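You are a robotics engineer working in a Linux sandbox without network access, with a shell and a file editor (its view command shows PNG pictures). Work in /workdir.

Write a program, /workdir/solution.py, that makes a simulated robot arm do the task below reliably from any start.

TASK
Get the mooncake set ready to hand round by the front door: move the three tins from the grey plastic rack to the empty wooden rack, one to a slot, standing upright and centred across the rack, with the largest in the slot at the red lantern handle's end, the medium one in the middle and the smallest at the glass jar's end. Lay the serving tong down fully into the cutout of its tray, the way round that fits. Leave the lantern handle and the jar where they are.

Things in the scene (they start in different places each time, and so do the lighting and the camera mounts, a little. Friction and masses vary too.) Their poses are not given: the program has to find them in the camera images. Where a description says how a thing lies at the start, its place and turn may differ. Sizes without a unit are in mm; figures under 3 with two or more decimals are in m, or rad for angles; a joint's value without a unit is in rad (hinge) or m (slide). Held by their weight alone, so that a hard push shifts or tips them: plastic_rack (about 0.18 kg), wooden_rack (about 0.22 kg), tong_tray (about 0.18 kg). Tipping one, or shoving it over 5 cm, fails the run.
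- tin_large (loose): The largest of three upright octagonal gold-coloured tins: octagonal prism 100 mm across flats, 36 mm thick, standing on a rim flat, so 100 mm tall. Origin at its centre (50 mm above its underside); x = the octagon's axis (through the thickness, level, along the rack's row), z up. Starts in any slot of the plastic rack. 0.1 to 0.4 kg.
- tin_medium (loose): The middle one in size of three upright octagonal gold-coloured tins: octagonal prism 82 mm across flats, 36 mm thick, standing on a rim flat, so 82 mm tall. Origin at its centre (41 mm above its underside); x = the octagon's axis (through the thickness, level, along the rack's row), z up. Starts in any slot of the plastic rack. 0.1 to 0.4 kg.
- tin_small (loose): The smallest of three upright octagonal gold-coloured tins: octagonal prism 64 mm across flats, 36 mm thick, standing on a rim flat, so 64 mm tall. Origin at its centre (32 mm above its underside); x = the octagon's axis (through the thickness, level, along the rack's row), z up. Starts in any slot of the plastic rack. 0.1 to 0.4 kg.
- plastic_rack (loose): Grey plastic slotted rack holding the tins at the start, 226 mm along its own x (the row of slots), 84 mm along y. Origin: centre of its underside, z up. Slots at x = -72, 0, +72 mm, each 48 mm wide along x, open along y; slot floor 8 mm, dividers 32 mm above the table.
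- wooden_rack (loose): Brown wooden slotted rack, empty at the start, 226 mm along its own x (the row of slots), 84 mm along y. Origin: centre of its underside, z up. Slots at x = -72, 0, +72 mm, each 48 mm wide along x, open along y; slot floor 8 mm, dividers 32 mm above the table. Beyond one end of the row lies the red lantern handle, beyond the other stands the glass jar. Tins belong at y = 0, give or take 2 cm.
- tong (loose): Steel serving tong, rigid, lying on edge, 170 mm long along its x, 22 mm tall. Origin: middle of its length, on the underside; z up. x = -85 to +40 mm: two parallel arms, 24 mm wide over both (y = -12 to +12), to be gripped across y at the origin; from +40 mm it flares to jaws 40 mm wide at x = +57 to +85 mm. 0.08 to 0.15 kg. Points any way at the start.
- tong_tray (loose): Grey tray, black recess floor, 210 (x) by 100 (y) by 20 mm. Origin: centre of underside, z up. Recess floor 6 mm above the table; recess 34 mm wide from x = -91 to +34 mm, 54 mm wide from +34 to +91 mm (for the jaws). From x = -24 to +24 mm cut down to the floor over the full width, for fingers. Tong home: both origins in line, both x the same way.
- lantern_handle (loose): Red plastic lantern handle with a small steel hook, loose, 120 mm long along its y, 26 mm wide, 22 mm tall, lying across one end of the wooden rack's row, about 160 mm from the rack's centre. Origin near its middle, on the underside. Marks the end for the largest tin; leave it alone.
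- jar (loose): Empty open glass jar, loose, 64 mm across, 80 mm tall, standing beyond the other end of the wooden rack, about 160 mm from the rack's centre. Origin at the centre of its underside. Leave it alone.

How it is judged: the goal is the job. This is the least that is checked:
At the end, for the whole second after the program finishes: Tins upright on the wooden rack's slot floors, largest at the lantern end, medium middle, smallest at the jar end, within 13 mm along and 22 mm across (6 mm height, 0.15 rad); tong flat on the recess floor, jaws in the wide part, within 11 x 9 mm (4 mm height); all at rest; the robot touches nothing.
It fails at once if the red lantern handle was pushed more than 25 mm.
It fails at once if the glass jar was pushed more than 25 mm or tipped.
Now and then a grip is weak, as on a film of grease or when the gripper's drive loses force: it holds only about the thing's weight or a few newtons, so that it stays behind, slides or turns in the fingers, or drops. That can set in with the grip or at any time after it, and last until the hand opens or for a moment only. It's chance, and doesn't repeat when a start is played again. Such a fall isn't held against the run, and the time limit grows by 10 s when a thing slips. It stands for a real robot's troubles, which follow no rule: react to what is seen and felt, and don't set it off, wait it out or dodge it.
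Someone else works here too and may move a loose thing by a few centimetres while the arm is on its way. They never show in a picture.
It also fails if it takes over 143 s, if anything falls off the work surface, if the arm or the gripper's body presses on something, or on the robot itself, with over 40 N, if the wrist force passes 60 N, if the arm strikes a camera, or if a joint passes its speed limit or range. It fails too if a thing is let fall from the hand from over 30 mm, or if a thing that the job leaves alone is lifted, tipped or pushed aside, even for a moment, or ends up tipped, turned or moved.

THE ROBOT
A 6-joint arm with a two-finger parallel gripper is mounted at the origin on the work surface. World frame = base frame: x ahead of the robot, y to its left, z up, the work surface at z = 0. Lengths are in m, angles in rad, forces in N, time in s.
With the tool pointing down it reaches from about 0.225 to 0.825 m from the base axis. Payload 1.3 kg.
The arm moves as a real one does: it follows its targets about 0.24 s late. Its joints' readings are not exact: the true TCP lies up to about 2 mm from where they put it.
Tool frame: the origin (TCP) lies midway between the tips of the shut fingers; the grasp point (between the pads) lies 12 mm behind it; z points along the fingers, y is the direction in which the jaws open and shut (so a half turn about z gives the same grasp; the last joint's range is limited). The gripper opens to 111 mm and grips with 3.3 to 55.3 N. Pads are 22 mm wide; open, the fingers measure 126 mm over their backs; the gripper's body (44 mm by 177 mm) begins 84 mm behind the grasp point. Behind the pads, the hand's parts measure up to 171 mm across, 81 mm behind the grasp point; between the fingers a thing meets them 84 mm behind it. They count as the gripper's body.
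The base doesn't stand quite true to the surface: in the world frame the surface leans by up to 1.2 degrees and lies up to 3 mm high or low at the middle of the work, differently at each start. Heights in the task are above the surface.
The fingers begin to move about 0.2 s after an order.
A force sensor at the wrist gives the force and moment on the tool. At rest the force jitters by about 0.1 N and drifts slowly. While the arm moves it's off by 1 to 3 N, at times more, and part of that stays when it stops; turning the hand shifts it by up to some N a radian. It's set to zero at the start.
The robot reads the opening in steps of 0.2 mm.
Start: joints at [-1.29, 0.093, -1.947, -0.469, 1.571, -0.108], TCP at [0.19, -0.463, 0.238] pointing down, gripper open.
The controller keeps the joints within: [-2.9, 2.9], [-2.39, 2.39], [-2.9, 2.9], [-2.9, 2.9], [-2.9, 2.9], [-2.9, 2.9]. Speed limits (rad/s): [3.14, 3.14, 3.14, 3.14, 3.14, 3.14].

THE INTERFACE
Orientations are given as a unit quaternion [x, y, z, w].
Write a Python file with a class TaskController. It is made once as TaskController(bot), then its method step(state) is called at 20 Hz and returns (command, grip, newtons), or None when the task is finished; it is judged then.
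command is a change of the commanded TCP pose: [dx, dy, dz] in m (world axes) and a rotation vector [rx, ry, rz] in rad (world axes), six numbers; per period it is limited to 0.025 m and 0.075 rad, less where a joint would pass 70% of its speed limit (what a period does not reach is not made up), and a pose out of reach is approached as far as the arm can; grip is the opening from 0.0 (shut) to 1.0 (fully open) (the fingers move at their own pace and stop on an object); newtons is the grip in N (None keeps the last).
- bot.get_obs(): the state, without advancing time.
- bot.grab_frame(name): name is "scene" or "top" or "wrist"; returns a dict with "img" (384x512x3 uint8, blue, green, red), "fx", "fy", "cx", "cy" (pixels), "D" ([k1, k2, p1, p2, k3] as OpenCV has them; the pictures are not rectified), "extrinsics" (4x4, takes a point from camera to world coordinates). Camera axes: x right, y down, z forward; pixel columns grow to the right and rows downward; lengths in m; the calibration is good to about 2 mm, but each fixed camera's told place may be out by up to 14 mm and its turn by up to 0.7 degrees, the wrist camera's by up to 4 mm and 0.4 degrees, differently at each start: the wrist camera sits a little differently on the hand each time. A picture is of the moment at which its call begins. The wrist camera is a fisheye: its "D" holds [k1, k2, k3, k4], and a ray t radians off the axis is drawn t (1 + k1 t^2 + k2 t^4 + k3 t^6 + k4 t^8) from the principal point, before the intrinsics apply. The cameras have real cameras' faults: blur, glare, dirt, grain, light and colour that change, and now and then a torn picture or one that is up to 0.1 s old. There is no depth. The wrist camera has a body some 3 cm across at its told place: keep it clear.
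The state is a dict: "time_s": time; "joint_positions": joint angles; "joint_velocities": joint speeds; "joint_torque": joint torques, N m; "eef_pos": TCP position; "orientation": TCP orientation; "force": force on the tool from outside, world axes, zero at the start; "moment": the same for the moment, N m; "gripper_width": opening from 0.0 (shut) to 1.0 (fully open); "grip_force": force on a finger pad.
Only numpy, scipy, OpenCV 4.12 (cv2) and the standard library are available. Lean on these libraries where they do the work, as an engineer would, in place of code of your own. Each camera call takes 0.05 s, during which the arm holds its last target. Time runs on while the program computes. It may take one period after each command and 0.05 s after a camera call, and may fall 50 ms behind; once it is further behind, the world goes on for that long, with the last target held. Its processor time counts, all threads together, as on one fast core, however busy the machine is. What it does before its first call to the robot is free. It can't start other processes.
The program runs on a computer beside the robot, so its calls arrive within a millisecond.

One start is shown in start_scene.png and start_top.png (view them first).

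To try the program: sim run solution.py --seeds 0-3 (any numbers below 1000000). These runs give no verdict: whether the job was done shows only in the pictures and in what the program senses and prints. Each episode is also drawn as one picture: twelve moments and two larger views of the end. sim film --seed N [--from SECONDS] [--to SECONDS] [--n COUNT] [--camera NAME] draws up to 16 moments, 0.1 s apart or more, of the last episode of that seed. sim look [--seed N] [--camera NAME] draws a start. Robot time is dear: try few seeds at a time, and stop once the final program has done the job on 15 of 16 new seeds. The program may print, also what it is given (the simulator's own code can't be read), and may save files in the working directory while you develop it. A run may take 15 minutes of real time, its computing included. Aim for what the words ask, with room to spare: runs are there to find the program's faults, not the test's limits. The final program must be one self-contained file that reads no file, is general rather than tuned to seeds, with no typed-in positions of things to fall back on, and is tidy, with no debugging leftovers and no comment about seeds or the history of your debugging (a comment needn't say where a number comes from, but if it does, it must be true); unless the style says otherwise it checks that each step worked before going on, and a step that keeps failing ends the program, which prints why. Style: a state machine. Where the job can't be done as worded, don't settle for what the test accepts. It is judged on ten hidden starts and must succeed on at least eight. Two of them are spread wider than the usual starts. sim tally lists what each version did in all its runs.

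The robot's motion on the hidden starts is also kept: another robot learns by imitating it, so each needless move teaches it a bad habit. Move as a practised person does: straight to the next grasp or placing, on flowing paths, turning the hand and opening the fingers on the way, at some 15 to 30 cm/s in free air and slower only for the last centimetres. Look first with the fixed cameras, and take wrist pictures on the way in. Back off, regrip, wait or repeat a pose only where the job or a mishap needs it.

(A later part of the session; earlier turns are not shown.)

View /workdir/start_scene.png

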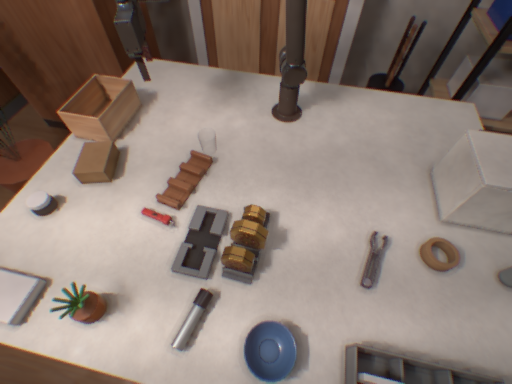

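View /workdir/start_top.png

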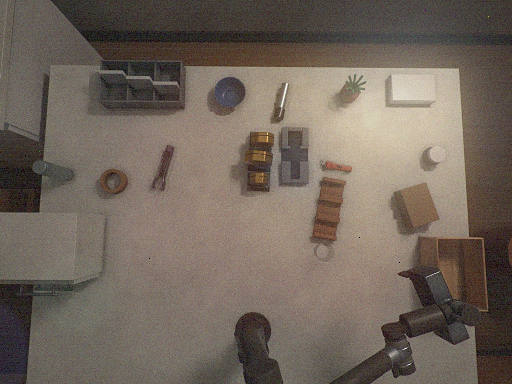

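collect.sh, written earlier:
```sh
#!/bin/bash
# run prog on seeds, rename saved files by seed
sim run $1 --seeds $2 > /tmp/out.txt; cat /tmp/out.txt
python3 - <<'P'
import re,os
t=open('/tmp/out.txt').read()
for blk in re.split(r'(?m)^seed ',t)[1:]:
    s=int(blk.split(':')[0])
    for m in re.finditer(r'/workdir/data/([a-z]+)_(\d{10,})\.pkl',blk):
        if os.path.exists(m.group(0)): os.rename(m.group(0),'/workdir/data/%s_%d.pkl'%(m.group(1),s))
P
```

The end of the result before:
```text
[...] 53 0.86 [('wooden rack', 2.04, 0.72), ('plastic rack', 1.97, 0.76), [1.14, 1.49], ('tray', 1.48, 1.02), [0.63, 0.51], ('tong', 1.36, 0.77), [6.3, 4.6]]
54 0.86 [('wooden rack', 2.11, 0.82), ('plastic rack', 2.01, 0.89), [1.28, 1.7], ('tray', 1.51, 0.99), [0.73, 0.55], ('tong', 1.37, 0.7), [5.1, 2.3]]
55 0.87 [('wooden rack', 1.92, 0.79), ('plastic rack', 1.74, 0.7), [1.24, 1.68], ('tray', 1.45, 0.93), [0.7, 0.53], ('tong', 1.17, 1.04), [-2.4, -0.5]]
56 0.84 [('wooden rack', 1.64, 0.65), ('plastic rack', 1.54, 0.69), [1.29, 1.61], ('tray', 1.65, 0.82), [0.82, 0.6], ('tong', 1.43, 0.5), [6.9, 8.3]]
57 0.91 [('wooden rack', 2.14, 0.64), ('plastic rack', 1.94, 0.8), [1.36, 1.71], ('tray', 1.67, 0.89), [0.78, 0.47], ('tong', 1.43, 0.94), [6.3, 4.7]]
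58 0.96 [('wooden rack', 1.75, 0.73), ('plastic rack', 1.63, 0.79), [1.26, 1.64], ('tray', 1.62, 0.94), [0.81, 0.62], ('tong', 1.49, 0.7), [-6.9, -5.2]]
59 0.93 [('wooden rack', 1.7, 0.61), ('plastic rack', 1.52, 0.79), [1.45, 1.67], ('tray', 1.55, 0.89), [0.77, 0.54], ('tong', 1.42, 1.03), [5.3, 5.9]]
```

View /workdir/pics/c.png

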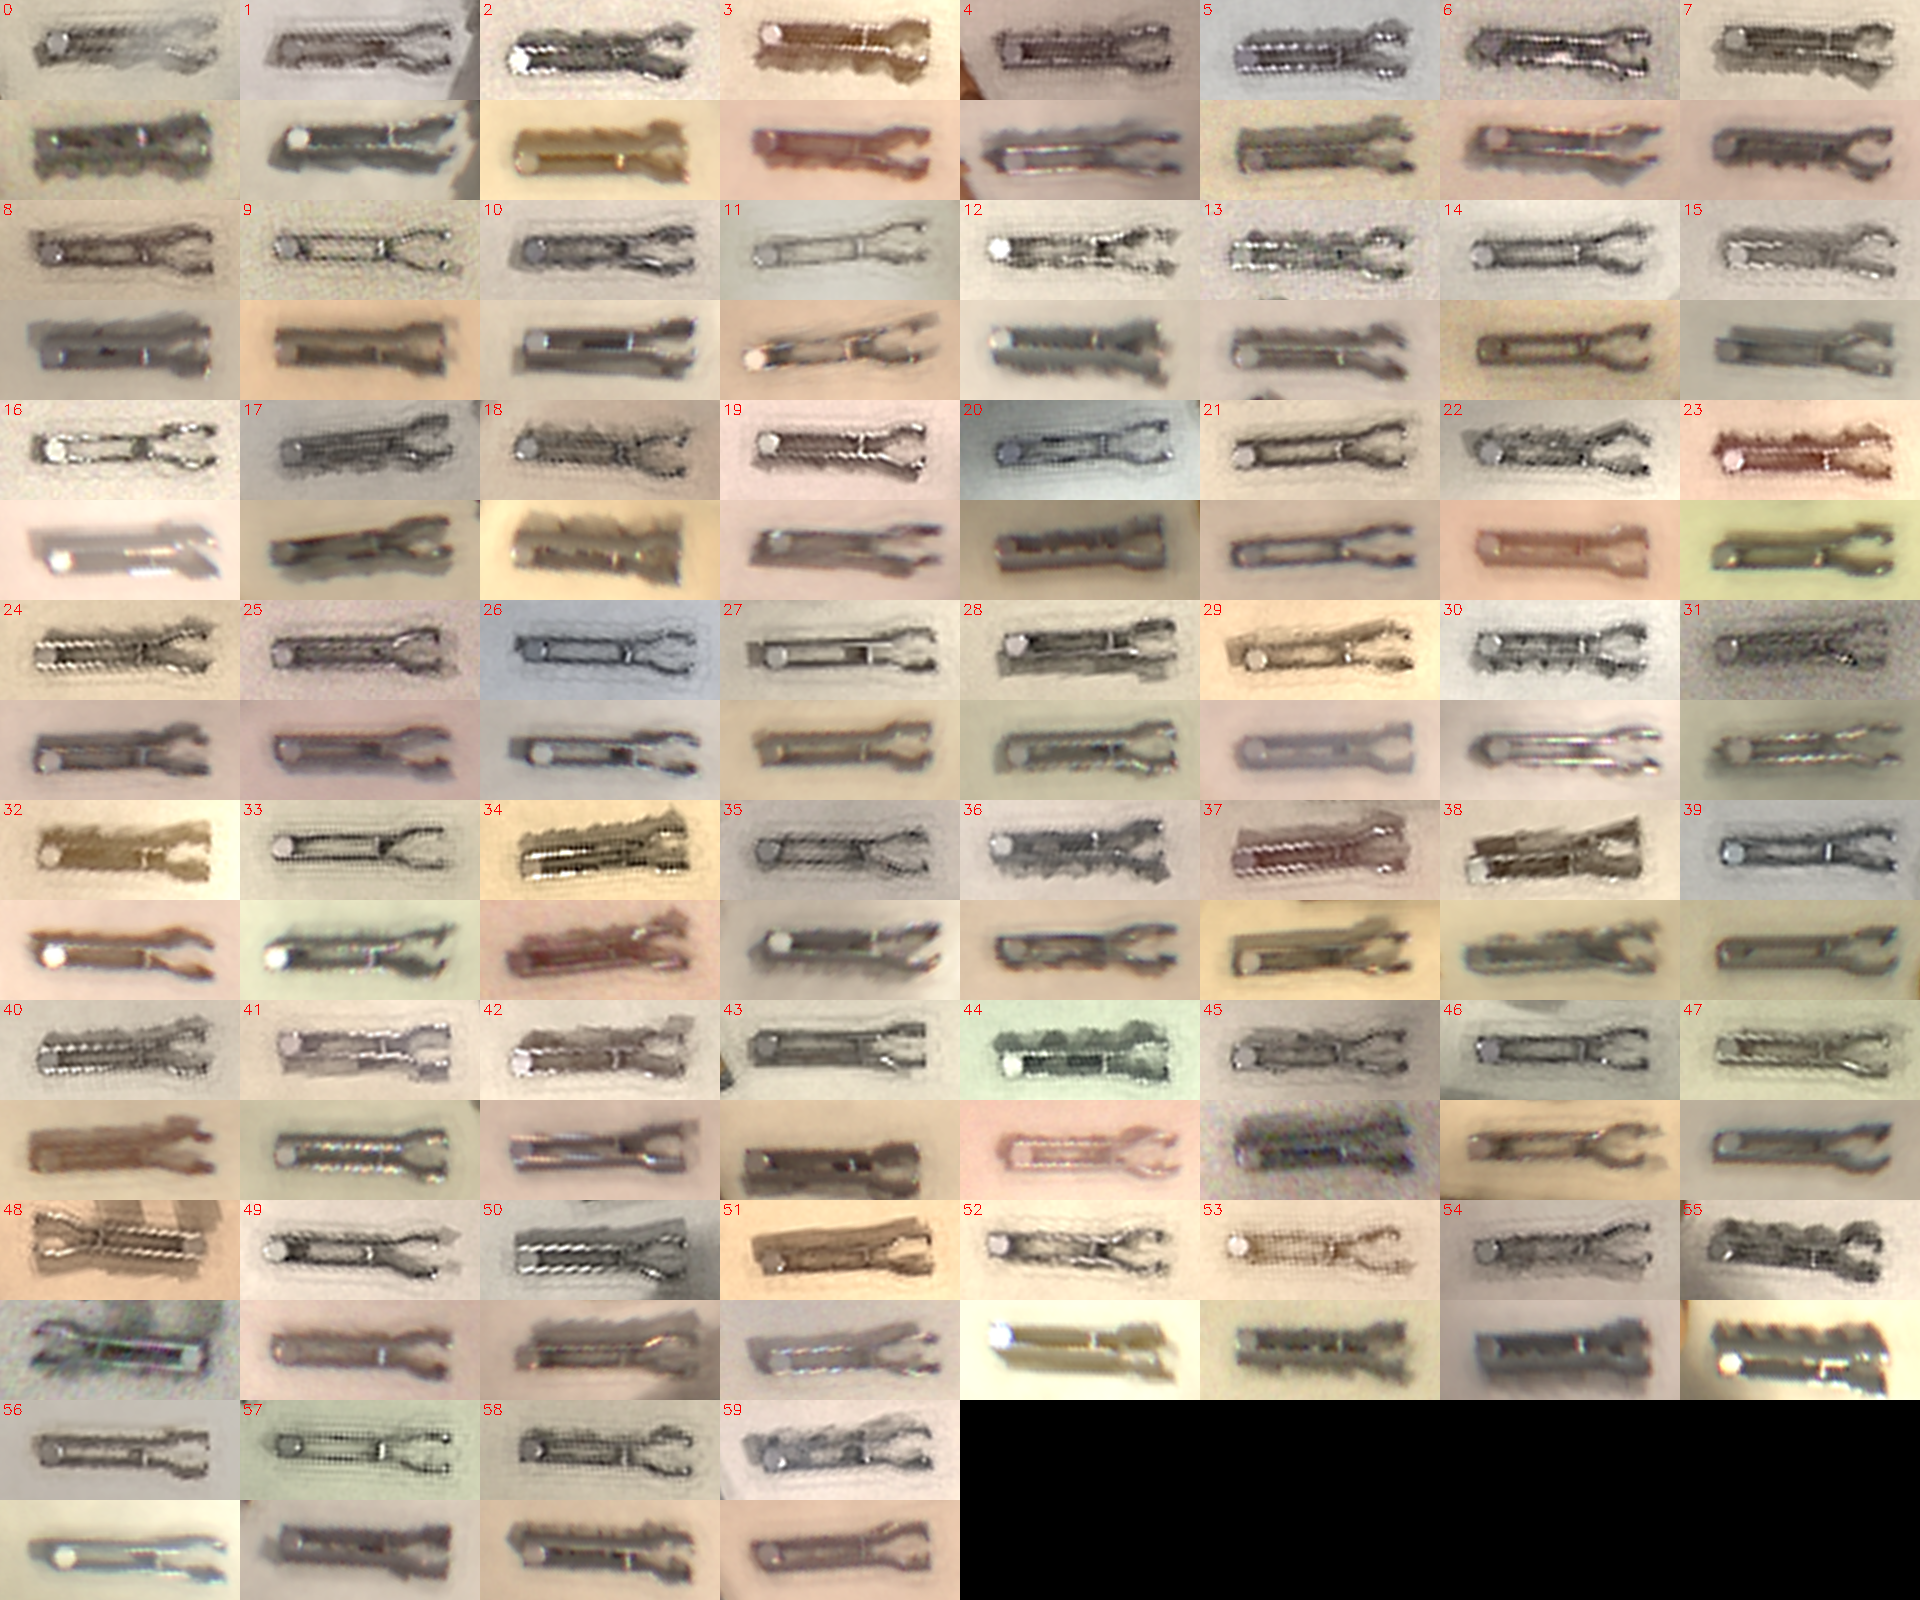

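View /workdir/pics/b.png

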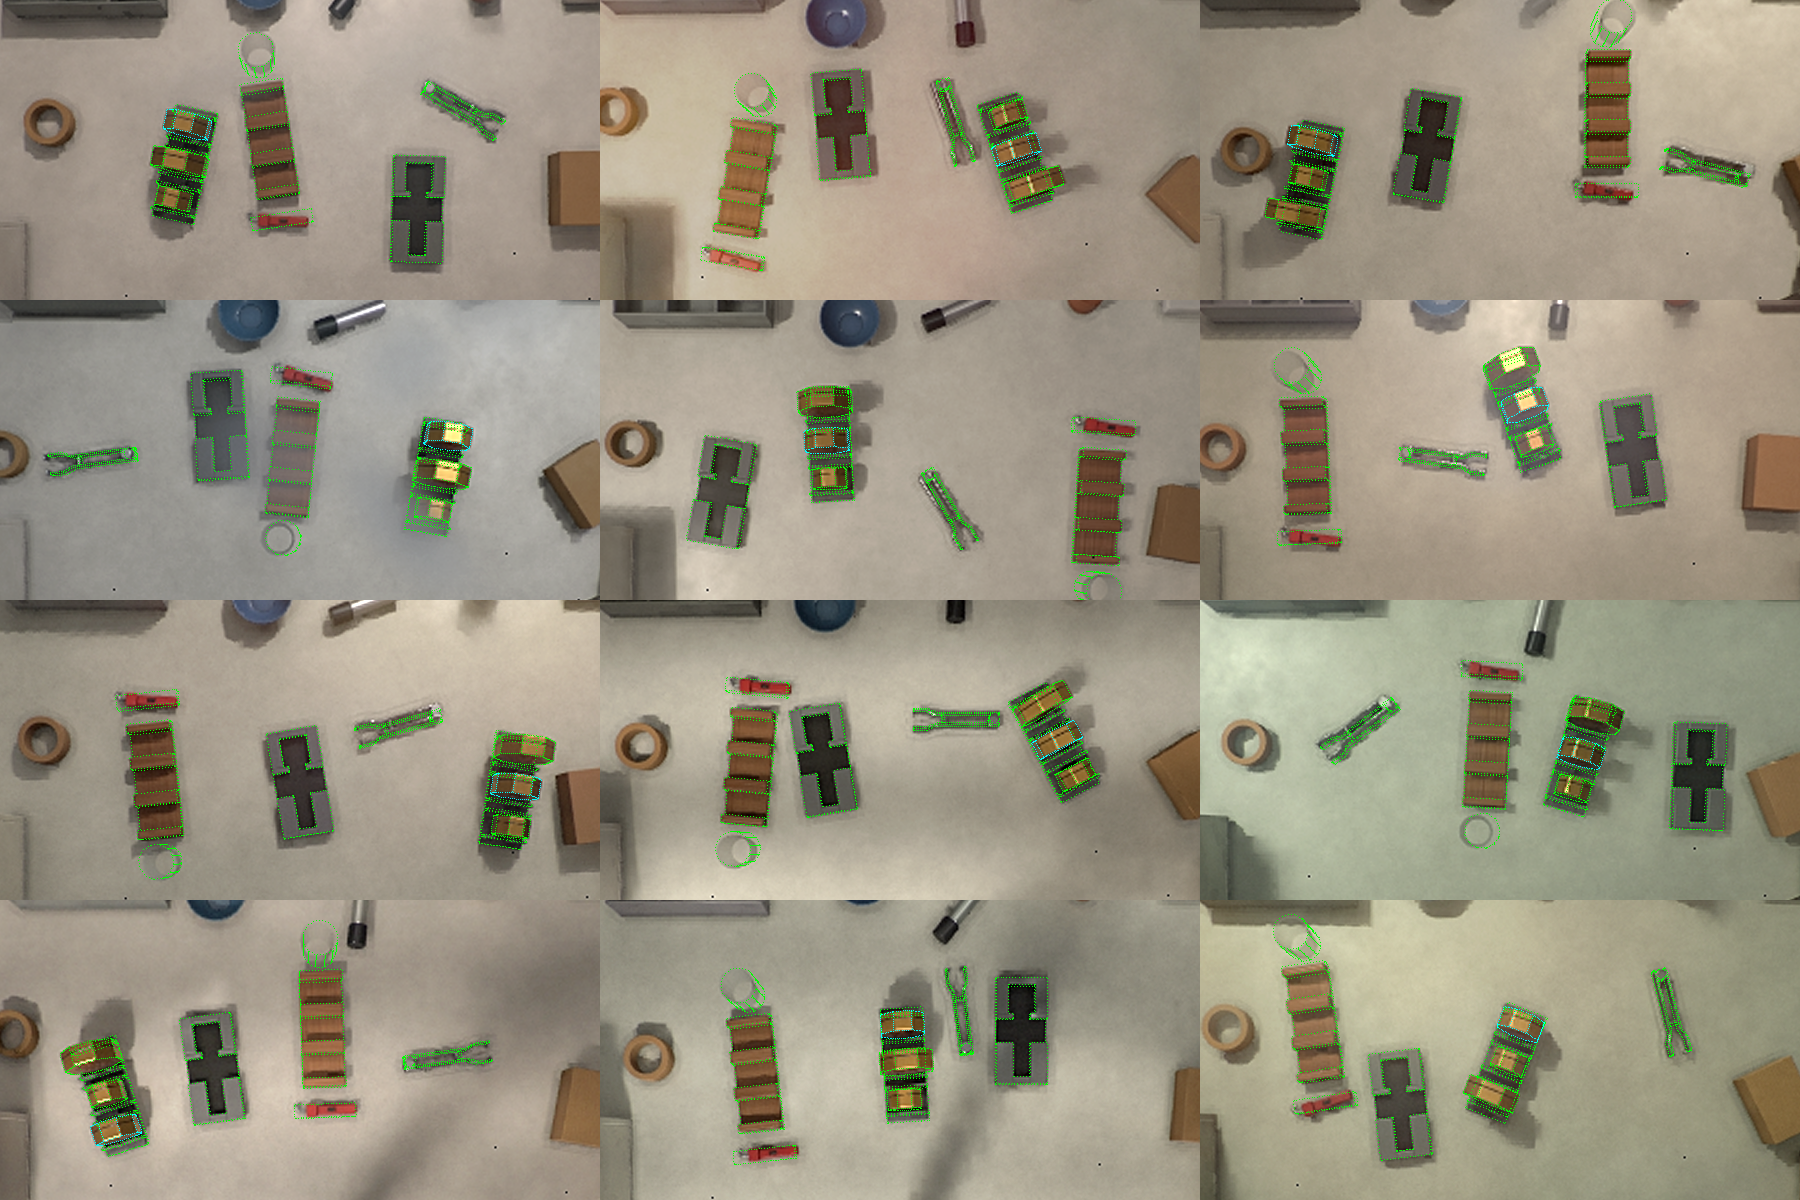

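```bash
cd /workdir; python3 - <<'E'
import re
s=open('parts/c_coarse.py').read()
s=''.join(l for l in s.splitlines(True) if 'DEBUG' not in l)
s=s.replace("4 * np.maximum(np.hypot(MAP_X, MAP_Y) - 0.73, 0)","4 * np.maximum(np.hypot(MAP_X, MAP_Y) - 0.73, 0) + 4 * np.maximum(np.abs(MAP_Y) - 0.48, 0)")
s=s.replace("OUT_OF_REACH = 10 * ~IN_REACH + ","AWKWARDNESS = 10 * ~IN_REACH + ").replace("OUT_OF_REACH","AWKWARDNESS")
s=s.replace("[0]\n\nFULL_RACKS","[0]\n\n\nFULL_RACKS")
open('parts/c_coarse.py','w').write(s)
s=open('parts/a_geom.py').read()
s=s.replace("        self.chroma = chroma\n","        self.prisms, self.spacing, self.chroma = prisms, spacing, chroma\n")
s=s.replace("from collections import deque\n","from collections import deque\nfrom dataclasses import dataclass\nfrom enum import Enum, auto\n")
s=s.replace("box(24, 28, -9, 9, 4, 18)]","box(24, 28, -9, 9, 4, 18)]")
open('parts/a_geom.py','w').write(s)
s=open('parts/b_vision.py').read()
s=s.replace('''def search(view, model, T, others, reach, turn, count=3):
    """The likeliest poses among those up to `reach` from T along the table and `turn` about the vertical."""''','''def search(view, model, T, others, reach, turn, count, axes=np.eye(3)):
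    """The likeliest poses up to `reach` from T along the first two axes and `turn` about the third."""''')
s=s.replace("nudged(T, turn=(0, 0, yaw))","nudged(T, turn=yaw * axes[:, 2])").replace("np.stack([uv, jacobian[:, 0], jacobian[:, 1]])","np.stack([uv, axes[:, 0] @ jacobian, axes[:, 1] @ jacobian])")
s=s.replace("nudged(T, (axis[i], axis[j], 0), (0, 0, yaws[k]))","nudged(T, axes @ (axis[i], axis[j], 0), yaws[k] * axes[:, 2])")
open('parts/b_vision.py','w').write(s)
E
cat > parts/d_arm.py <<'E'

# ---------------------------------------------------------------- moving the arm

POINTING_DOWN = pose(rotvec=(np.pi, 0, 0))
LAST_JOINT_LIMIT = 2.86
SHOULDER_OFFSET, TOOL_LENGTH = 53.7 * MM, 223.9 * MM
SPEED, BRAKING, ACCELERATION = 0.30, 0.55, 1.0
LEVER = np.array([1, 1, 0, 0.22, 0.35, 0.35])      # weighs turns against level travel


def tool_pose(c):
    """The pose for coordinates x, y, z, yaw and a lean (a level rotation vector)."""
    return nudged(level(*c[:4]) @ POINTING_DOWN, turn=(c[4], c[5], 0))


def base_angle(c):
    wrist = c[:2] - TOOL_LENGTH * tool_pose(c)[:2, 2]
    return np.arctan2(wrist[1], wrist[0]) - np.arcsin(SHOULDER_OFFSET / np.linalg.norm(wrist))


def coordinates(T, near_yaw=None):
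    """The coordinates of a tool pose. Its yaw is unwrapped near `near_yaw`, or to suit the last joint."""
    axis = np.cross(-UP, T[:3, 2])
    lean = unit(axis) * np.arctan2(np.linalg.norm(axis), -T[2, 2])
    c = np.r_[T[:3, 3], yaw_of(nudged(T, turn=-lean)), lean[:2]]
    near_yaw = base_angle(c) if near_yaw is None else near_yaw
    c[3] = near_yaw + wrap(c[3] - near_yaw)
    return c


def stopping_speed(distance, braking=BRAKING):
    ease = 0.14 * braking
    return np.sqrt(ease ** 2 + 2 * braking * max(distance, 0)) - ease


class Arm:
    """Steers a smooth reference pose, and trims the commands so that the hand really follows it."""
    DELAY, LAG, TRIM_TIME = 0.15, 0.125, 0.3

    def __init__(self, state):
        self.time = state["time_s"]
        self.read(state)
        self.reference = coordinates(self.tool)
        self.velocity = np.zeros(6)
        self.sent = self.reference.copy()
        self.expected = self.reference.copy()
        self.history = deque([(-np.inf, self.sent)], maxlen=20)
        self.trim = np.zeros(6)
        self.commanded_at = self.time

    def read(self, state):
        self.tool = np.eye(4)
        self.tool[:3, :3] = Rotation.from_quat(state["orientation"]).as_matrix()
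        self.tool[:3, 3] = state["eef_pos"]
        self.opening = state["gripper_width"] * GRIPPER_SPAN
        self.squeeze = state["grip_force"]
        self.force = np.array(state["force"], float)

    def update(self, state, trimming):
        """Takes in a reading. The trim is what the hand does beyond a delayed, lagging copy of the commands."""
        self.read(state)
        elapsed = state["time_s"] - self.time
        for t in np.arange(self.time + 0.0125, state["time_s"], 0.025):
            target = next((c for sent_at, c in reversed(self.history) if sent_at <= t - self.DELAY), self.history[0][1])
            self.expected += (target - self.expected) * (1 - np.exp(-0.025 / self.LAG))
        self.time = state["time_s"]
        self.actual = coordinates(self.tool, self.reference[3])
        if trimming:
            self.trim += (self.actual - self.expected - self.trim) * (1 - np.exp(-elapsed / self.TRIM_TIME))

    def halt(self, height=None):
        self.velocity[:] = 0
        if height is not None:
            self.reference[2] = height

    def command(self, now, velocity):
        """Speeds the reference towards a velocity; returns the step to command."""
        dt = np.clip(now - self.commanded_at, 0.05, 0.1)
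        self.commanded_at = now
        change = velocity - self.velocity
        planar = LEVER > 0
        change[planar] *= min(1, ACCELERATION * dt / (np.linalg.norm(change * LEVER) + 1e-9))
        change[2] = np.clip(change[2], -ACCELERATION * dt, ACCELERATION * dt)
        self.velocity += change
        step = self.velocity * dt
        self.reference += step / max(1, np.linalg.norm(step[:3]) / 0.023, np.linalg.norm(step[3:]) / 0.07)
        self.reference[3] = np.clip(self.reference[3], *(base_angle(self.reference) + LAST_JOINT_LIMIT * np.array([-1, 1])))
        step = self.reference - self.trim - self.sent
        step /= max(1, np.linalg.norm(step[:3]) / 0.0249, np.linalg.norm(step[3:]) / 0.074)
        turn = rotvec_between(tool_pose(self.sent), tool_pose(self.sent + step))
        self.sent = self.sent + step
        self.history.append((now, self.sent))
        return np.r_[step[:3], turn]


# ---------------------------------------------------------------- what is where

def hand_points(opening):
    """Points on the undersides of the fingers, the hand's body and the wrist camera, in the tool frame."""
    fingers = [(x, s * (opening / MM / 2 + y), 0) for x in (-11, 11) for y in (0, 8) for s in (1, -1)]
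    body = [(x, y, -93) for x in (-22, 22) for y in range(-88, 89, 22)]
    return np.array(fingers + body + [(95, -11, -150), (45, 0, -150), (-45, 0, -150)]) * MM


class World:
    """The things' poses, and the table's height as far as it has been measured."""

    def __init__(self, poses):
        self.poses = poses
        self.heights = {}
        self.plane = np.zeros(3)

    def table(self, xy):
        return self.plane @ (1, xy[0] - 0.5, xy[1])

    def measure_table(self, key, xy, height):
        """Fits the table's plane again, and moves the things not yet seen from close by with it."""
        self.heights[key] = (1, xy[0] - 0.5, xy[1], height)
        rows = np.array(list(self.heights.values())) / (1.5 * MM)
        prior = np.diag(1 / np.array([3 * MM, 0.01, 0.01]) ** 2)
        before = {name: self.table(T[:2, 3]) for name, T in self.poses.items()}
        self.plane = np.linalg.solve(rows[:, :3].T @ rows[:, :3] + prior, rows[:, :3].T @ rows[:, 3])
        for name, T in self.poses.items():
            if name not in self.heights:
                self.poses[name] = nudged(T, (self.table(T[:2, 3]) - before[name]) * UP)

    def tins_in(self, rack):
        to_rack = np.linalg.inv(self.poses[rack])
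        return [tin for tin in TIN_SIZE if tin in self.poses
                and (np.abs(apply(to_rack, self.poses[tin][:3, 3])[:2]) < (0.1, 0.04)).all()]

    def solids(self, without=()):
        return [(MODELS[name], T) for name, T in self.poses.items() if name not in without and name != JAR]

    def clear_heights(self, path, points, margins):
        """For each set of tool coordinates, the lowest TCP height at which the points pass over everything.

        `margins` names the things to mind, and how far to keep to the side of each.
        """
        turns = Rotation.from_rotvec(np.c_[path[:, 4:], np.zeros(len(path))]) * Rotation.from_rotvec(path[:, 3:4] * UP)
        offsets = apply(POINTING_DOWN, points) @ turns.as_matrix().transpose(0, 2, 1)
        xy = offsets[..., :2] + path[:, None, :2]
        floor = np.full(xy.shape[:2], self.table(path[-1]))
        for name, margin in margins.items():
            T = self.poses[name]
            axes = level(0, 0, 0, yaw_of(T) if abs(T[2, 0]) < 0.9 else np.arctan2(T[1, 1], T[0, 1]))[:2, :2]
            corners = apply(T, MODELS[name].corners)
            extent, local = corners[:, :2] @ axes, xy @ axes
            over = ((local > extent.min(0) - margin) & (local < extent.max(0) + margin)).all(-1)
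            floor = np.where(over, np.maximum(floor, corners[:, 2].max()), floor)
        return (floor - offsets[..., 2]).max(1)


class Track:
    """A pose estimated from the latest wrist pictures; medians pass over torn or old ones."""

    def __init__(self, model, T):
        self.model, self.T = model, T
        self.fits = deque(maxlen=5)
        self.agreement = 0.0
        self.misses = 0

    def add(self, T, agreement):
        self.fits.append(T)
        self.agreement, self.misses = agreement, 0
        shifts = np.array([fit[:3, 3] - T[:3, 3] for fit in self.fits])
        turns = np.array([rotvec_between(T, fit) for fit in self.fits])
        if len(self.fits) < 3:
            self.T = T
        else:
            self.T = nudged(T, np.r_[np.median(shifts[-3:, :2], 0), np.median(shifts[:, 2])], np.median(turns[-3:], 0))

    def steady(self, tolerance=3 * MM):
        """Whether the newest picture and one of the two before it agree with the estimate."""
        near = [np.linalg.norm((fit - self.T)[:2, 3]) < tolerance
                and np.linalg.norm(rotvec_between(fit, self.T)) * self.model.radius < 1.5 * tolerance
                for fit in list(self.fits)[-3:]]
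        return self.misses < 3 and sum(near) >= 2

E
cat > parts/e_ctrl.py <<'E'

# ---------------------------------------------------------------- the state machine

GRIP_FORCE = 22.0
HEADROOM = 14 * MM
TONG_WIDTH = 24 * MM
HOME_SLOT = {"large tin": 1, "medium tin": 0, "small tin": -1}
MIN_AGREEMENT = 0.13


class State(Enum):
    SURVEY = auto()
    CHOOSE = auto()
    REACH = auto()
    GRIP = auto()
    CARRY = auto()
    SET_DOWN = auto()
    RELEASE = auto()
    CHECK = auto()
    FIND = auto()
    LEAVE = auto()
    DONE = auto()


@dataclass
class Job:
    """One pick and place."""
    name: str
    grasp: np.ndarray       # the tool's pose in the thing's frame
    width: float            # what the fingers close on
    opening: float          # how far they open to go round it
    support: str            # what it goes into, or None for the bare table
    place: np.ndarray       # its pose in the support's frame, or the world's


class TaskController:
    def __init__(self, bot):
        self.bot = bot
        self.arm = self.world = self.job = None
        self.state, self.entered, self.fresh = State.SURVEY, 0.0, True
        self.handlers = {state: getattr(self, state.name.lower()) for state in State if state is not State.DONE}
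        self.opening = GRIPPER_SPAN
        self.mount_error = np.eye(4)
        self.todo = ["large tin", "small tin", "medium tin", TONG]
        self.failures = {}
        self.forces = deque(maxlen=8)
        self.looked_at = -np.inf

    def step(self, reading):
        self.arm = self.arm or Arm(reading)
        self.arm.update(reading, trimming=self.state not in (State.SET_DOWN, State.RELEASE, State.GRIP))
        self.forces.append(self.arm.force)
        self.velocity = np.zeros(6)
        while self.state is not State.DONE:
            fresh, self.fresh = self.fresh, False
            following = self.handlers[self.state](fresh)
            if following is None:
                command = self.arm.command(self.bot.get_obs()["time_s"], self.velocity)
                return command, float(np.clip(self.opening / GRIPPER_SPAN, 0, 1)), GRIP_FORCE
            self.state, self.entered, self.fresh = following, self.arm.time, True
        return None

    @property
    def elapsed(self):
        return self.arm.time - self.entered

    def retry(self, problem, state, limit=4):
        """Goes to `state` to try again, unless this problem keeps coming back."""
        self.failures[problem] = self.failures.get(problem, 0) + 1
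        if self.failures[problem] > limit:
            print(f"Giving up: {problem}, {self.failures[problem]} times.")
            return State.DONE
        print(f"{self.arm.time:.1f} s: {problem}; trying again.")
        return state

    # ------------------------------------------------------------ looking

    def wrist_view(self):
        """A wrist picture, the hand's pose at that moment, and the parts of the hand that hide things."""
        self.arm.read(self.bot.get_obs())
        tool = self.arm.tool
        view = View(self.bot.grab_frame("wrist"), fisheye=True)
        view.camera = tool @ self.mount_error @ np.linalg.inv(tool) @ view.camera
        self.looked_at = self.arm.time
        hand = [(finger, tool @ pose((0, s * self.arm.opening / 2, 0))) for s, finger in FINGERS.items()]
        return view, tool, hand + [(HAND_BODY, tool)]

    def calibrate_wrist_camera(self):
        """Finds how the camera sits on the hand from where it sees the open fingers."""
        view, tool, hand = self.wrist_view()
        fingers = Model([apply(np.linalg.inv(tool) @ T, p) for finger, T in hand[:2] for p in finger.prisms], 2 * MM)
        freedom = (3 * MM, 3 * MM, 3 * MM, 0, 0, 0.005)
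        T, agreement = max((refine(view, fingers, tool @ pose((x, y, 0)), [], freedom, tool[:3, :3])
                            for x in (-2 * MM, 2 * MM) for y in (-2 * MM, 2 * MM)), key=lambda fit: fit[1])
        if agreement > 0.2:
            self.mount_error = np.linalg.inv(T) @ tool @ self.mount_error
        return agreement > 0.2

    def follow(self, track, view, others, either_way=False):
        """Updates a track, searching round about unless the thing is plainly still where it was."""
        fits = [refine(view, track.model, track.T, others, resting(8 * MM))]
        if not track.steady() or fits[0][1] < 0.85 * track.agreement:
            fits.append(best_fit(view, track.model, track.T, others, 48 * MM, 0.25, 8 * MM))
        T, agreement = max(fits, key=lambda fit: fit[1])
        if agreement > MIN_AGREEMENT:
            track.add(T, agreement)
        else:
            track.misses += 1

    def in_sight(self, T):
        """Whether a place lies well inside the wrist camera's view."""
        x, y, z = apply(np.linalg.inv(self.arm.tool), T[:3, 3])
        return -0.07 < x < 0.13 and abs(y) < 0.11

    def may_look(self):
        return self.arm.time - self.looked_at > 0.125

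    def update_world(self, name, T):
        """Moves a thing to where it was seen; a rack and the tins in it move together."""
        poses = self.world.poses
        group = {name}
        for rack in (PLASTIC, WOOD):
            tins = self.world.tins_in(rack)
            if name == rack or name in tins and rack == PLASTIC:
                group |= {rack, *tins}
        shift = T[:3, 3] - poses[name][:3, 3]
        for other in group - {name}:
            poses[other] = T @ np.linalg.inv(poses[name]) @ poses[other] if name == WOOD else nudged(poses[other], shift)
        poses[name] = T

    # ------------------------------------------------------------ moving

    def margins(self, start):
        """How far to keep from each thing: those next to where the hand last worked are known best."""
        return {name: 15 * MM if np.linalg.norm(T[:2, 3] - start[:2]) < 0.16 and name != JAR else 45 * MM
                for name, T in self.world.poses.items()}

    def travel(self, goal, points, lowest, cruise):
        """Heads for the goal over whatever is in the way; `lowest` is how far down the hand may go there.

        Once the hand is over the goal and `lowest` is not None, it goes straight down.
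        """
        here = self.arm.reference
        error = (goal - here) * (LEVER > 0)
        distance = np.linalg.norm(error * LEVER)
        along = np.linspace(0, 1, 2 + int(distance / (12 * MM)))
        needed = self.world.clear_heights(here + along[:, None] * error, points, self.margins(self.start)) + HEADROOM
        along *= distance
        speed = min(SPEED, stopping_speed(distance))
        if lowest is not None and distance < 10 * MM:
            height = lowest
        else:
            glide = min(needed[-1] + 0.6 * distance, max(here[2], cruise))
            height = max(glide, (needed + np.minimum(0.4 * (distance - along), 15 * MM) - 0.5 * np.maximum(along - 0.1, 0)).max())
            blocked = needed - 4 * MM > here[2] + 0.1 * max(self.arm.velocity[2], 0)
            if blocked.any() and distance > 4 * MM:
                speed = min(speed, stopping_speed(along[blocked.argmax()] - 12 * MM))
        self.velocity = error / max(distance, 1e-9) * speed
        rise = height - here[2]
        self.velocity[2] = min(0.25, stopping_speed(rise, 0.7)) if rise > 0 else -min(0.18, stopping_speed(-rise, 0.4))

    def misalignment(self, goal, radius):
        """How far the hand really is to the side of the goal, a turn counting at `radius`."""
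        error = self.arm.actual - goal
        return np.linalg.norm(error[:2]) + radius * abs(error[3])

    def pushed_up(self):
        """How much the upward force on the hand has grown within the last few readings."""
        forces = np.array(self.forces)[:, 2]
        return forces[-1] - np.median(forces[:4])

    def holding(self):
        return self.arm.opening > self.job.width - 5 * MM

    # ------------------------------------------------------------ planning

    def home(self, name):
        """What a thing goes into, and its pose there."""
        if name == TONG:
            return TRAY, pose((0, 0, TRAY_FLOOR))
        return WOOD, in_slot(np.eye(4), HOME_SLOT[name], name)

    def destination(self, job):
        return self.world.poses[job.support] @ job.place if job.support else job.place

    def effort(self, job):
        """How far the hand must turn for a job; infinite if the last joint's range forbids it."""
        pick = coordinates(self.world.poses[job.name] @ job.grasp)
        put = coordinates(self.destination(job) @ job.grasp)
        if any(abs(c[3] - base_angle(c)) > LAST_JOINT_LIMIT - 0.04 for c in (pick, put)):
            return np.inf
        return abs(pick[3] - self.arm.reference[3]) + abs(put[3] - pick[3])

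    def tong_jobs(self):
        support, place = self.home(TONG)
        return [Job(TONG, level(0, 0, 4 * MM, turn) @ POINTING_DOWN, TONG_WIDTH, 52 * MM, support, place)
                for turn in (0, np.pi)]

    def tin_jobs(self, name):
        support, place = self.home(name)
        above_centre = max(3 * MM, TIN_SIZE[name] / 2 - 42 * MM)
        return [Job(name, level(0, 0, above_centre, turn) @ POINTING_DOWN, TIN_THICKNESS, 58 * MM, support, way)
                for turn in (np.pi / 2, -np.pi / 2) for way in (place, half_turned(place))]

    def tong_has_room(self, tins):
        """Whether the hand's body clears the tins, at the poses given, when it takes and lays the tong."""
        world = World({**self.world.poses, **tins})
        world.plane = self.world.plane
        path = np.array([coordinates(T @ level(0, 0, 4 * MM) @ POINTING_DOWN)
                         for T in (world.poses[TONG], world.poses[TRAY] @ self.home(TONG)[1])])
        return (world.clear_heights(path, hand_points(52 * MM), dict.fromkeys(tins, 20 * MM)) < path[:, 2] + 6 * MM).all()

    def next_thing(self):
        """The tins in turn, and the tong first or last, whichever is handier, provided the hand has room for it."""
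        tins = [name for name in self.todo if name != TONG]
        if TONG not in self.todo or not tins:
            return self.todo[0]
        now = self.tong_has_room({tin: self.world.poses[tin] for tin in TIN_SIZE})
        later = self.tong_has_room({tin: in_slot(self.world.poses[WOOD], slot, tin) for tin, slot in HOME_SLOT.items()})
        hand, tong, tray, tin, rack = (T[:2, 3] for T in (self.arm.tool, *map(self.world.poses.get, (TONG, TRAY, tins[0], WOOD))))
        shorter = np.linalg.norm(hand - tong) + np.linalg.norm(tray - tin) < np.linalg.norm(hand - tin) + np.linalg.norm(rack - tong)
        return TONG if now and (shorter or not later) else tins[0]

    # ------------------------------------------------------------ states

    def survey(self, fresh):
        if not self.calibrate_wrist_camera():
            return self.retry("the wrist camera does not show the fingers clearly", State.SURVEY, 8)
        (top, scene), missing = survey([View(self.bot.grab_frame(name), fisheye=False) for name in ("top", "scene")])
        if missing:
            return self.retry(f"the fixed cameras do not show the {missing[0]}", State.SURVEY)
        self.world = World({name: nudged(T, (scene[name] - T)[:3, 3] / 2) for name, T in top.items()})
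        return State.CHOOSE

    def choose(self, fresh):
        if not self.todo:
            return State.LEAVE
        name = self.next_thing()
        self.job = min(self.tong_jobs() if name == TONG else self.tin_jobs(name), key=self.effort)
        return State.REACH

    def reach(self, fresh):
        job, arm, world = self.job, self.arm, self.world
        if fresh:
            self.start = arm.reference.copy()
            self.track = Track(MODELS[job.name], world.poses[job.name])
            self.yaw = coordinates(self.track.T @ job.grasp)[3]
        goal = coordinates(self.track.T @ job.grasp, self.yaw)
        if self.in_sight(self.track.T) and self.may_look() and arm.reference[2] > goal[2] + 15 * MM:
            view, _, hand = self.wrist_view()
            self.follow(self.track, view, hand + world.solids(without=[job.name]))
            self.update_world(job.name, self.track.T)
            goal = coordinates(self.track.T @ job.grasp, self.yaw)
        if np.linalg.norm((arm.reference - self.start)[:2]) > 0.03 or self.elapsed > 1:
            self.opening = job.opening
        off = self.misalignment(goal, 0.03)
        ready = self.track.steady() and off < 7 * MM
        self.travel(goal, hand_points(job.opening), goal[2] if ready else None, cruise=0.11)
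        if self.pushed_up() > 10:
            return self.retry(f"the hand bumped into something at the {job.name}", State.FIND)
        if ready and off < 3 * MM and arm.reference[2] < goal[2] + 2 * MM and arm.actual[2] < goal[2] + 8 * MM:
            self.goal = goal
            return State.GRIP
        if self.elapsed > 12 or self.track.misses > 8:
            return self.retry(f"the wrist camera does not find the {job.name}", State.FIND)

    def grip(self, fresh):
        job, arm, world = self.job, self.arm, self.world
        self.opening = 0.0
        self.travel(self.goal, hand_points(job.opening), self.goal[2], cruise=0)
        if arm.opening < job.width - 5 * MM:
            return self.retry(f"the fingers missed the {job.name}", State.FIND)
        if arm.opening < job.width + 3 * MM and (arm.squeeze > 0.4 * GRIP_FORCE or self.elapsed > 1.0):
            T = world.poses.pop(job.name)
            self.picked_at = T
            held = np.linalg.inv(job.grasp)
            held[[0, 2], 3] = (np.linalg.inv(arm.tool) @ T)[[0, 2], 3]
            self.held = Track(MODELS[job.name], held)
            return State.CARRY
        if self.elapsed > 2:
            return self.retry(f"the {job.name} is not square in the fingers", State.FIND)

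    def watch_grip(self, view, tool, hand):
        """Updates the thing's pose in the fingers, where it can slide and turn only in the pads' plane."""
        model, T = self.held.model, tool @ self.held.T
        axes = tool[:3, [2, 0, 1]]
        freedom = (10 * MM, 10 * MM, 1 * MM, 0.01, 0.0, 0.15)
        fits = [refine(view, model, T, hand, freedom, axes)]
        self.dbg=fits[0]

    def carry(self, fresh):
        job, arm, world = self.job, self.arm, self.world
        if fresh:
            self.start = arm.reference.copy()
            self.yaw = coordinates(self.destination(job) @ job.grasp)[3]
            self.track = Track(self.support_model(job.support), world.poses[job.support])
        if not self.holding():
            world.poses[job.name] = arm.tool @ self.held.T
            return self.retry(f"the {job.name} slipped from the fingers", State.FIND)
        if self.in_sight(self.destination(job)) and self.may_look():
            view, tool, hand = self.wrist_view()
            self.watch_grip(view, tool, hand)
            others = world.solids(without=[job.support, *world.tins_in(job.support)])
            self.follow(self.track, view, hand + others + [(self.held.model, tool @ self.held.T)])
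            self.update_world(job.support, self.track.T)
        goal = coordinates(self.destination(job) @ np.linalg.inv(self.held.T), self.yaw)
        rim = goal[2] + (14 if job.name == TONG else 24) * MM
        off = self.misalignment(goal, self.held.model.radius)
        lowest = None
        if self.track.steady() and off < 10 * MM:
            entering = off < 3 * MM or arm.reference[2] < rim
            lowest = goal[2] if entering else rim + 8 * MM
        self.travel(goal, self.load_points(), lowest, cruise=goal[2] + 50 * MM)
        if lowest == goal[2] and arm.reference[2] < rim + 10 * MM:
            self.goal = goal
            return State.SET_DOWN
        if self.elapsed > 15:
            return self.retry(f"the wrist camera does not find the {job.support}", State.CARRY, 1)

    def support_model(self, support):
        """A rack together with the tins that stand in it, which hide much of it."""
        model, to_support = MODELS[support], np.linalg.inv(self.world.poses[support])
        tins = [apply(to_support @ self.world.poses[tin], MODELS[tin].prisms[0]) for tin in self.world.tins_in(support)]
        return Model(model.prisms + tins, model.spacing, model.chroma) if tins else model

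    def load_points(self):
        return np.vstack([hand_points(self.job.width), apply(self.held.T, self.held.model.points[::5])])

    def set_down(self, fresh):
        job, arm = self.job, self.arm
        if not self.holding():
            self.world.poses[job.name] = arm.tool @ self.held.T
            return self.retry(f"the {job.name} slipped from the fingers", State.FIND)
        if fresh:
            self.unloaded = deque(maxlen=6)
        self.travel(self.goal, self.load_points(), self.goal[2] - 20 * MM, cruise=0)
        self.velocity[2] = -min(0.06, 0.015 + stopping_speed(arm.reference[2] - self.goal[2] - 1 * MM, 0.2))
        above = arm.actual[2] - self.goal[2]
        if len(self.unloaded) > 2 and arm.force[2] - np.median(self.unloaded) > 4:
            arm.halt(arm.actual[2])
            self.velocity[:] = 0
            if above > 8 * MM:
                return self.retry(f"the {job.name} caught on the way down", State.CARRY)
            return State.RELEASE
        self.unloaded.append(arm.force[2])
        if above < -10 * MM:
            arm.halt()
            return State.RELEASE

    def release(self, fresh):
        job, arm = self.job, self.arm
        if fresh:
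            self.world.poses[job.name] = arm.tool @ self.held.T
        self.opening = job.opening
        if arm.opening > job.width + 2 * MM:
            return State.CHECK
        if self.elapsed > 1.5:
            return self.retry("the fingers do not open", State.RELEASE, 1)

    def check(self, fresh):
        """Draws the hand straight up, and looks whether the thing lies as it should."""
        job, arm, world = self.job, self.arm, self.world
        if fresh:
            self.start = arm.reference.copy()
            self.track = Track(MODELS[job.name], self.destination(job))
        self.velocity[2] = min(0.2, stopping_speed(self.start[2] + 0.1 - arm.reference[2]))
        if self.may_look():
            view, _, hand = self.wrist_view()
            self.follow(self.track, view, hand + world.solids(without=[job.name]))
        if self.track.steady():
            world.poses[job.name] = self.track.T
            self.todo.remove(job.name)
            return State.CHOOSE
        if self.elapsed > 2:
            return self.retry(f"the {job.name} is not to be seen in its place", State.FIND)

    def find(self, fresh):
        self.opening = 0.06
        if fresh: self.start = self.arm.reference.copy()
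        self.velocity[2] = min(0.2, stopping_speed(0.2 - self.arm.reference[2]))
        if self.elapsed > 1.5:
            self.wrist_view(); self.bot.grab_frame("top"); self.bot.grab_frame("scene")
            return State.DONE

    def leave(self, fresh):
        clear = self.world.clear_heights(self.arm.actual[None], hand_points(self.arm.opening), self.margins(self.start))[0]
        self.velocity[2] = min(0.2, stopping_speed(clear + 30 * MM - self.arm.reference[2]))
        if self.arm.actual[2] > clear + 20 * MM:
            return State.DONE
E
cat > dev/logger.py <<'E'


# ---- development logging
import pickle as _pk, time as _tm
_Base = TaskController
class _Bot:
    def __init__(s, bot, out): s.b, s.out = bot, out
    def get_obs(s): return s.b.get_obs()
    def grab_frame(s, n):
        st = s.b.get_obs(); f = s.b.grab_frame(n); s.out(('frame', n, st, f)); return f
class TaskController(_Base):
    def __init__(s, bot):
        name = '/workdir/data/run_%d.pkl' % _tm.time_ns(); print(name)
        s.f = open(name, 'wb'); s.raw = bot; s.seq=[]
        super().__init__(_Bot(bot, s.out))
    def out(s, x): _pk.dump(x, s.f); s.f.flush()
    def follow(s, track, view, others, *a, **k):
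        before = track.T; t = _tm.process_time()
        r = super().follow(track, view, others, *a, **k)
        s.out(('follow', s.state.name, s.job.name, before, track.fits[-1] if track.fits and not track.misses else None, track.agreement, track.T, view.camera, dict(s.world.poses), s.held.T if s.state.name=='CARRY' else None, _tm.process_time()-t, track.model.prisms))
        return r
    def step(s, st):
        t = _tm.process_time(); r = super().step(st)
        if not s.seq or s.seq[-1][0]!=s.state.name: s.seq.append((s.state.name,st['time_s']))
        s.out(('step', st, s.state.name, s.job and s.job.name, s.arm.reference.copy(), s.arm.actual.copy(), s.arm.trim.copy(), s.opening, _tm.process_time()-t, getattr(s,'goal',None), getattr(s,'held',None) and s.held.T))
        if r is None:
            print(' '.join('%s@%.1f'%(a[:5].lower(),b) for a,b in s.seq), 'todo', s.todo)
            for n in ('top','scene'): s.out(('final',n,s.raw.grab_frame(n)))
        return r
E
cat > dev/go.sh <<'E'
#!/bin/bash
cd /workdir; cat parts/*.py > solution.py; cat solution.py dev/logger.py $2 > dev/logged.py; dev/collect.sh dev/logged.py $1 | grep -v -e '/data/run_' -e 'printed:' | sed 's/(forces smoothed.*limit)//'
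E
chmod +x dev/go.sh; cat >> dev/lib.py <<'E'
def events(n):
    out=[]
    with open(f'/workdir/data/run_{n}.pkl','rb') as f:
        while True:
            try: out.append(pickle.load(f))
            except Exception: return out
E
cat > dev/tr.py <<'E'
from lib import *
a,b=(float(sys.argv[2]),float(sys.argv[3])) if len(sys.argv)>2 else (0,999)
t=0
for e in events(sys.argv[1]):
    if e[0]=='frame': t=e[2]['time_s']
    if e[0]=='step': t=e[1]['time_s']
    if not a<=t<=b: continue
    if e[0]=='follow': print('      %.2f fit'%t,e[1],e[2],None if e[4] is None else show(e[4]),'q %.2f'%e[5],'%dms'%(e[10]*1000))
    if e[0]=='step' and len(sys.argv)<5:
        st=e[1]; k=np.array([1000,1000,1000,57.3]); print('%.2f'%t,e[2][:5],(e[4][:4]*k).round(1),(e[5][:4]*k).round(1),'tr',(e[6][:3]*1000).round(1),'F',st['force'].round(1),'w%.1f g%.0f'%(st['gripper_width']*111,st['grip_force']),'%dms'%(e[8]*1000))
E
dev/go.sh 2
```

```text
seed 2: ran (31.59 s, 0.19 s of it while the program computed)
  peaks : {'wrist_N': 18.18, 'joint_speed': 0.44}; upsets: ['tong was moved 19 mm at 22.6 s']
    12.6 s: the small tin caught on the way down; trying again.
    19.7 s: the medium tin caught on the way down; trying again.
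    reach@0.0 grip@3.1 carry@3.5 set_d@5.5 relea@6.3 check@6.5 reach@6.7 grip@9.0 carry@9.4 set_d@11.9 carry@12.6 set_d@12.7 relea@13.6 check@13.8 reach@14.0 grip@16.4 carry@16.8 set_d@19.1 carry@19.7 set_d@19.8 relea@20.4 check@20.7 reach@20.8 grip@24.4 carry@24.8 set_d@28.3 relea@29.2 check@29.5 leave@29.6 done@30.2 todo []
seed 2 drawn, picture: /workdir/pics/film_62_2.png
1 run
```

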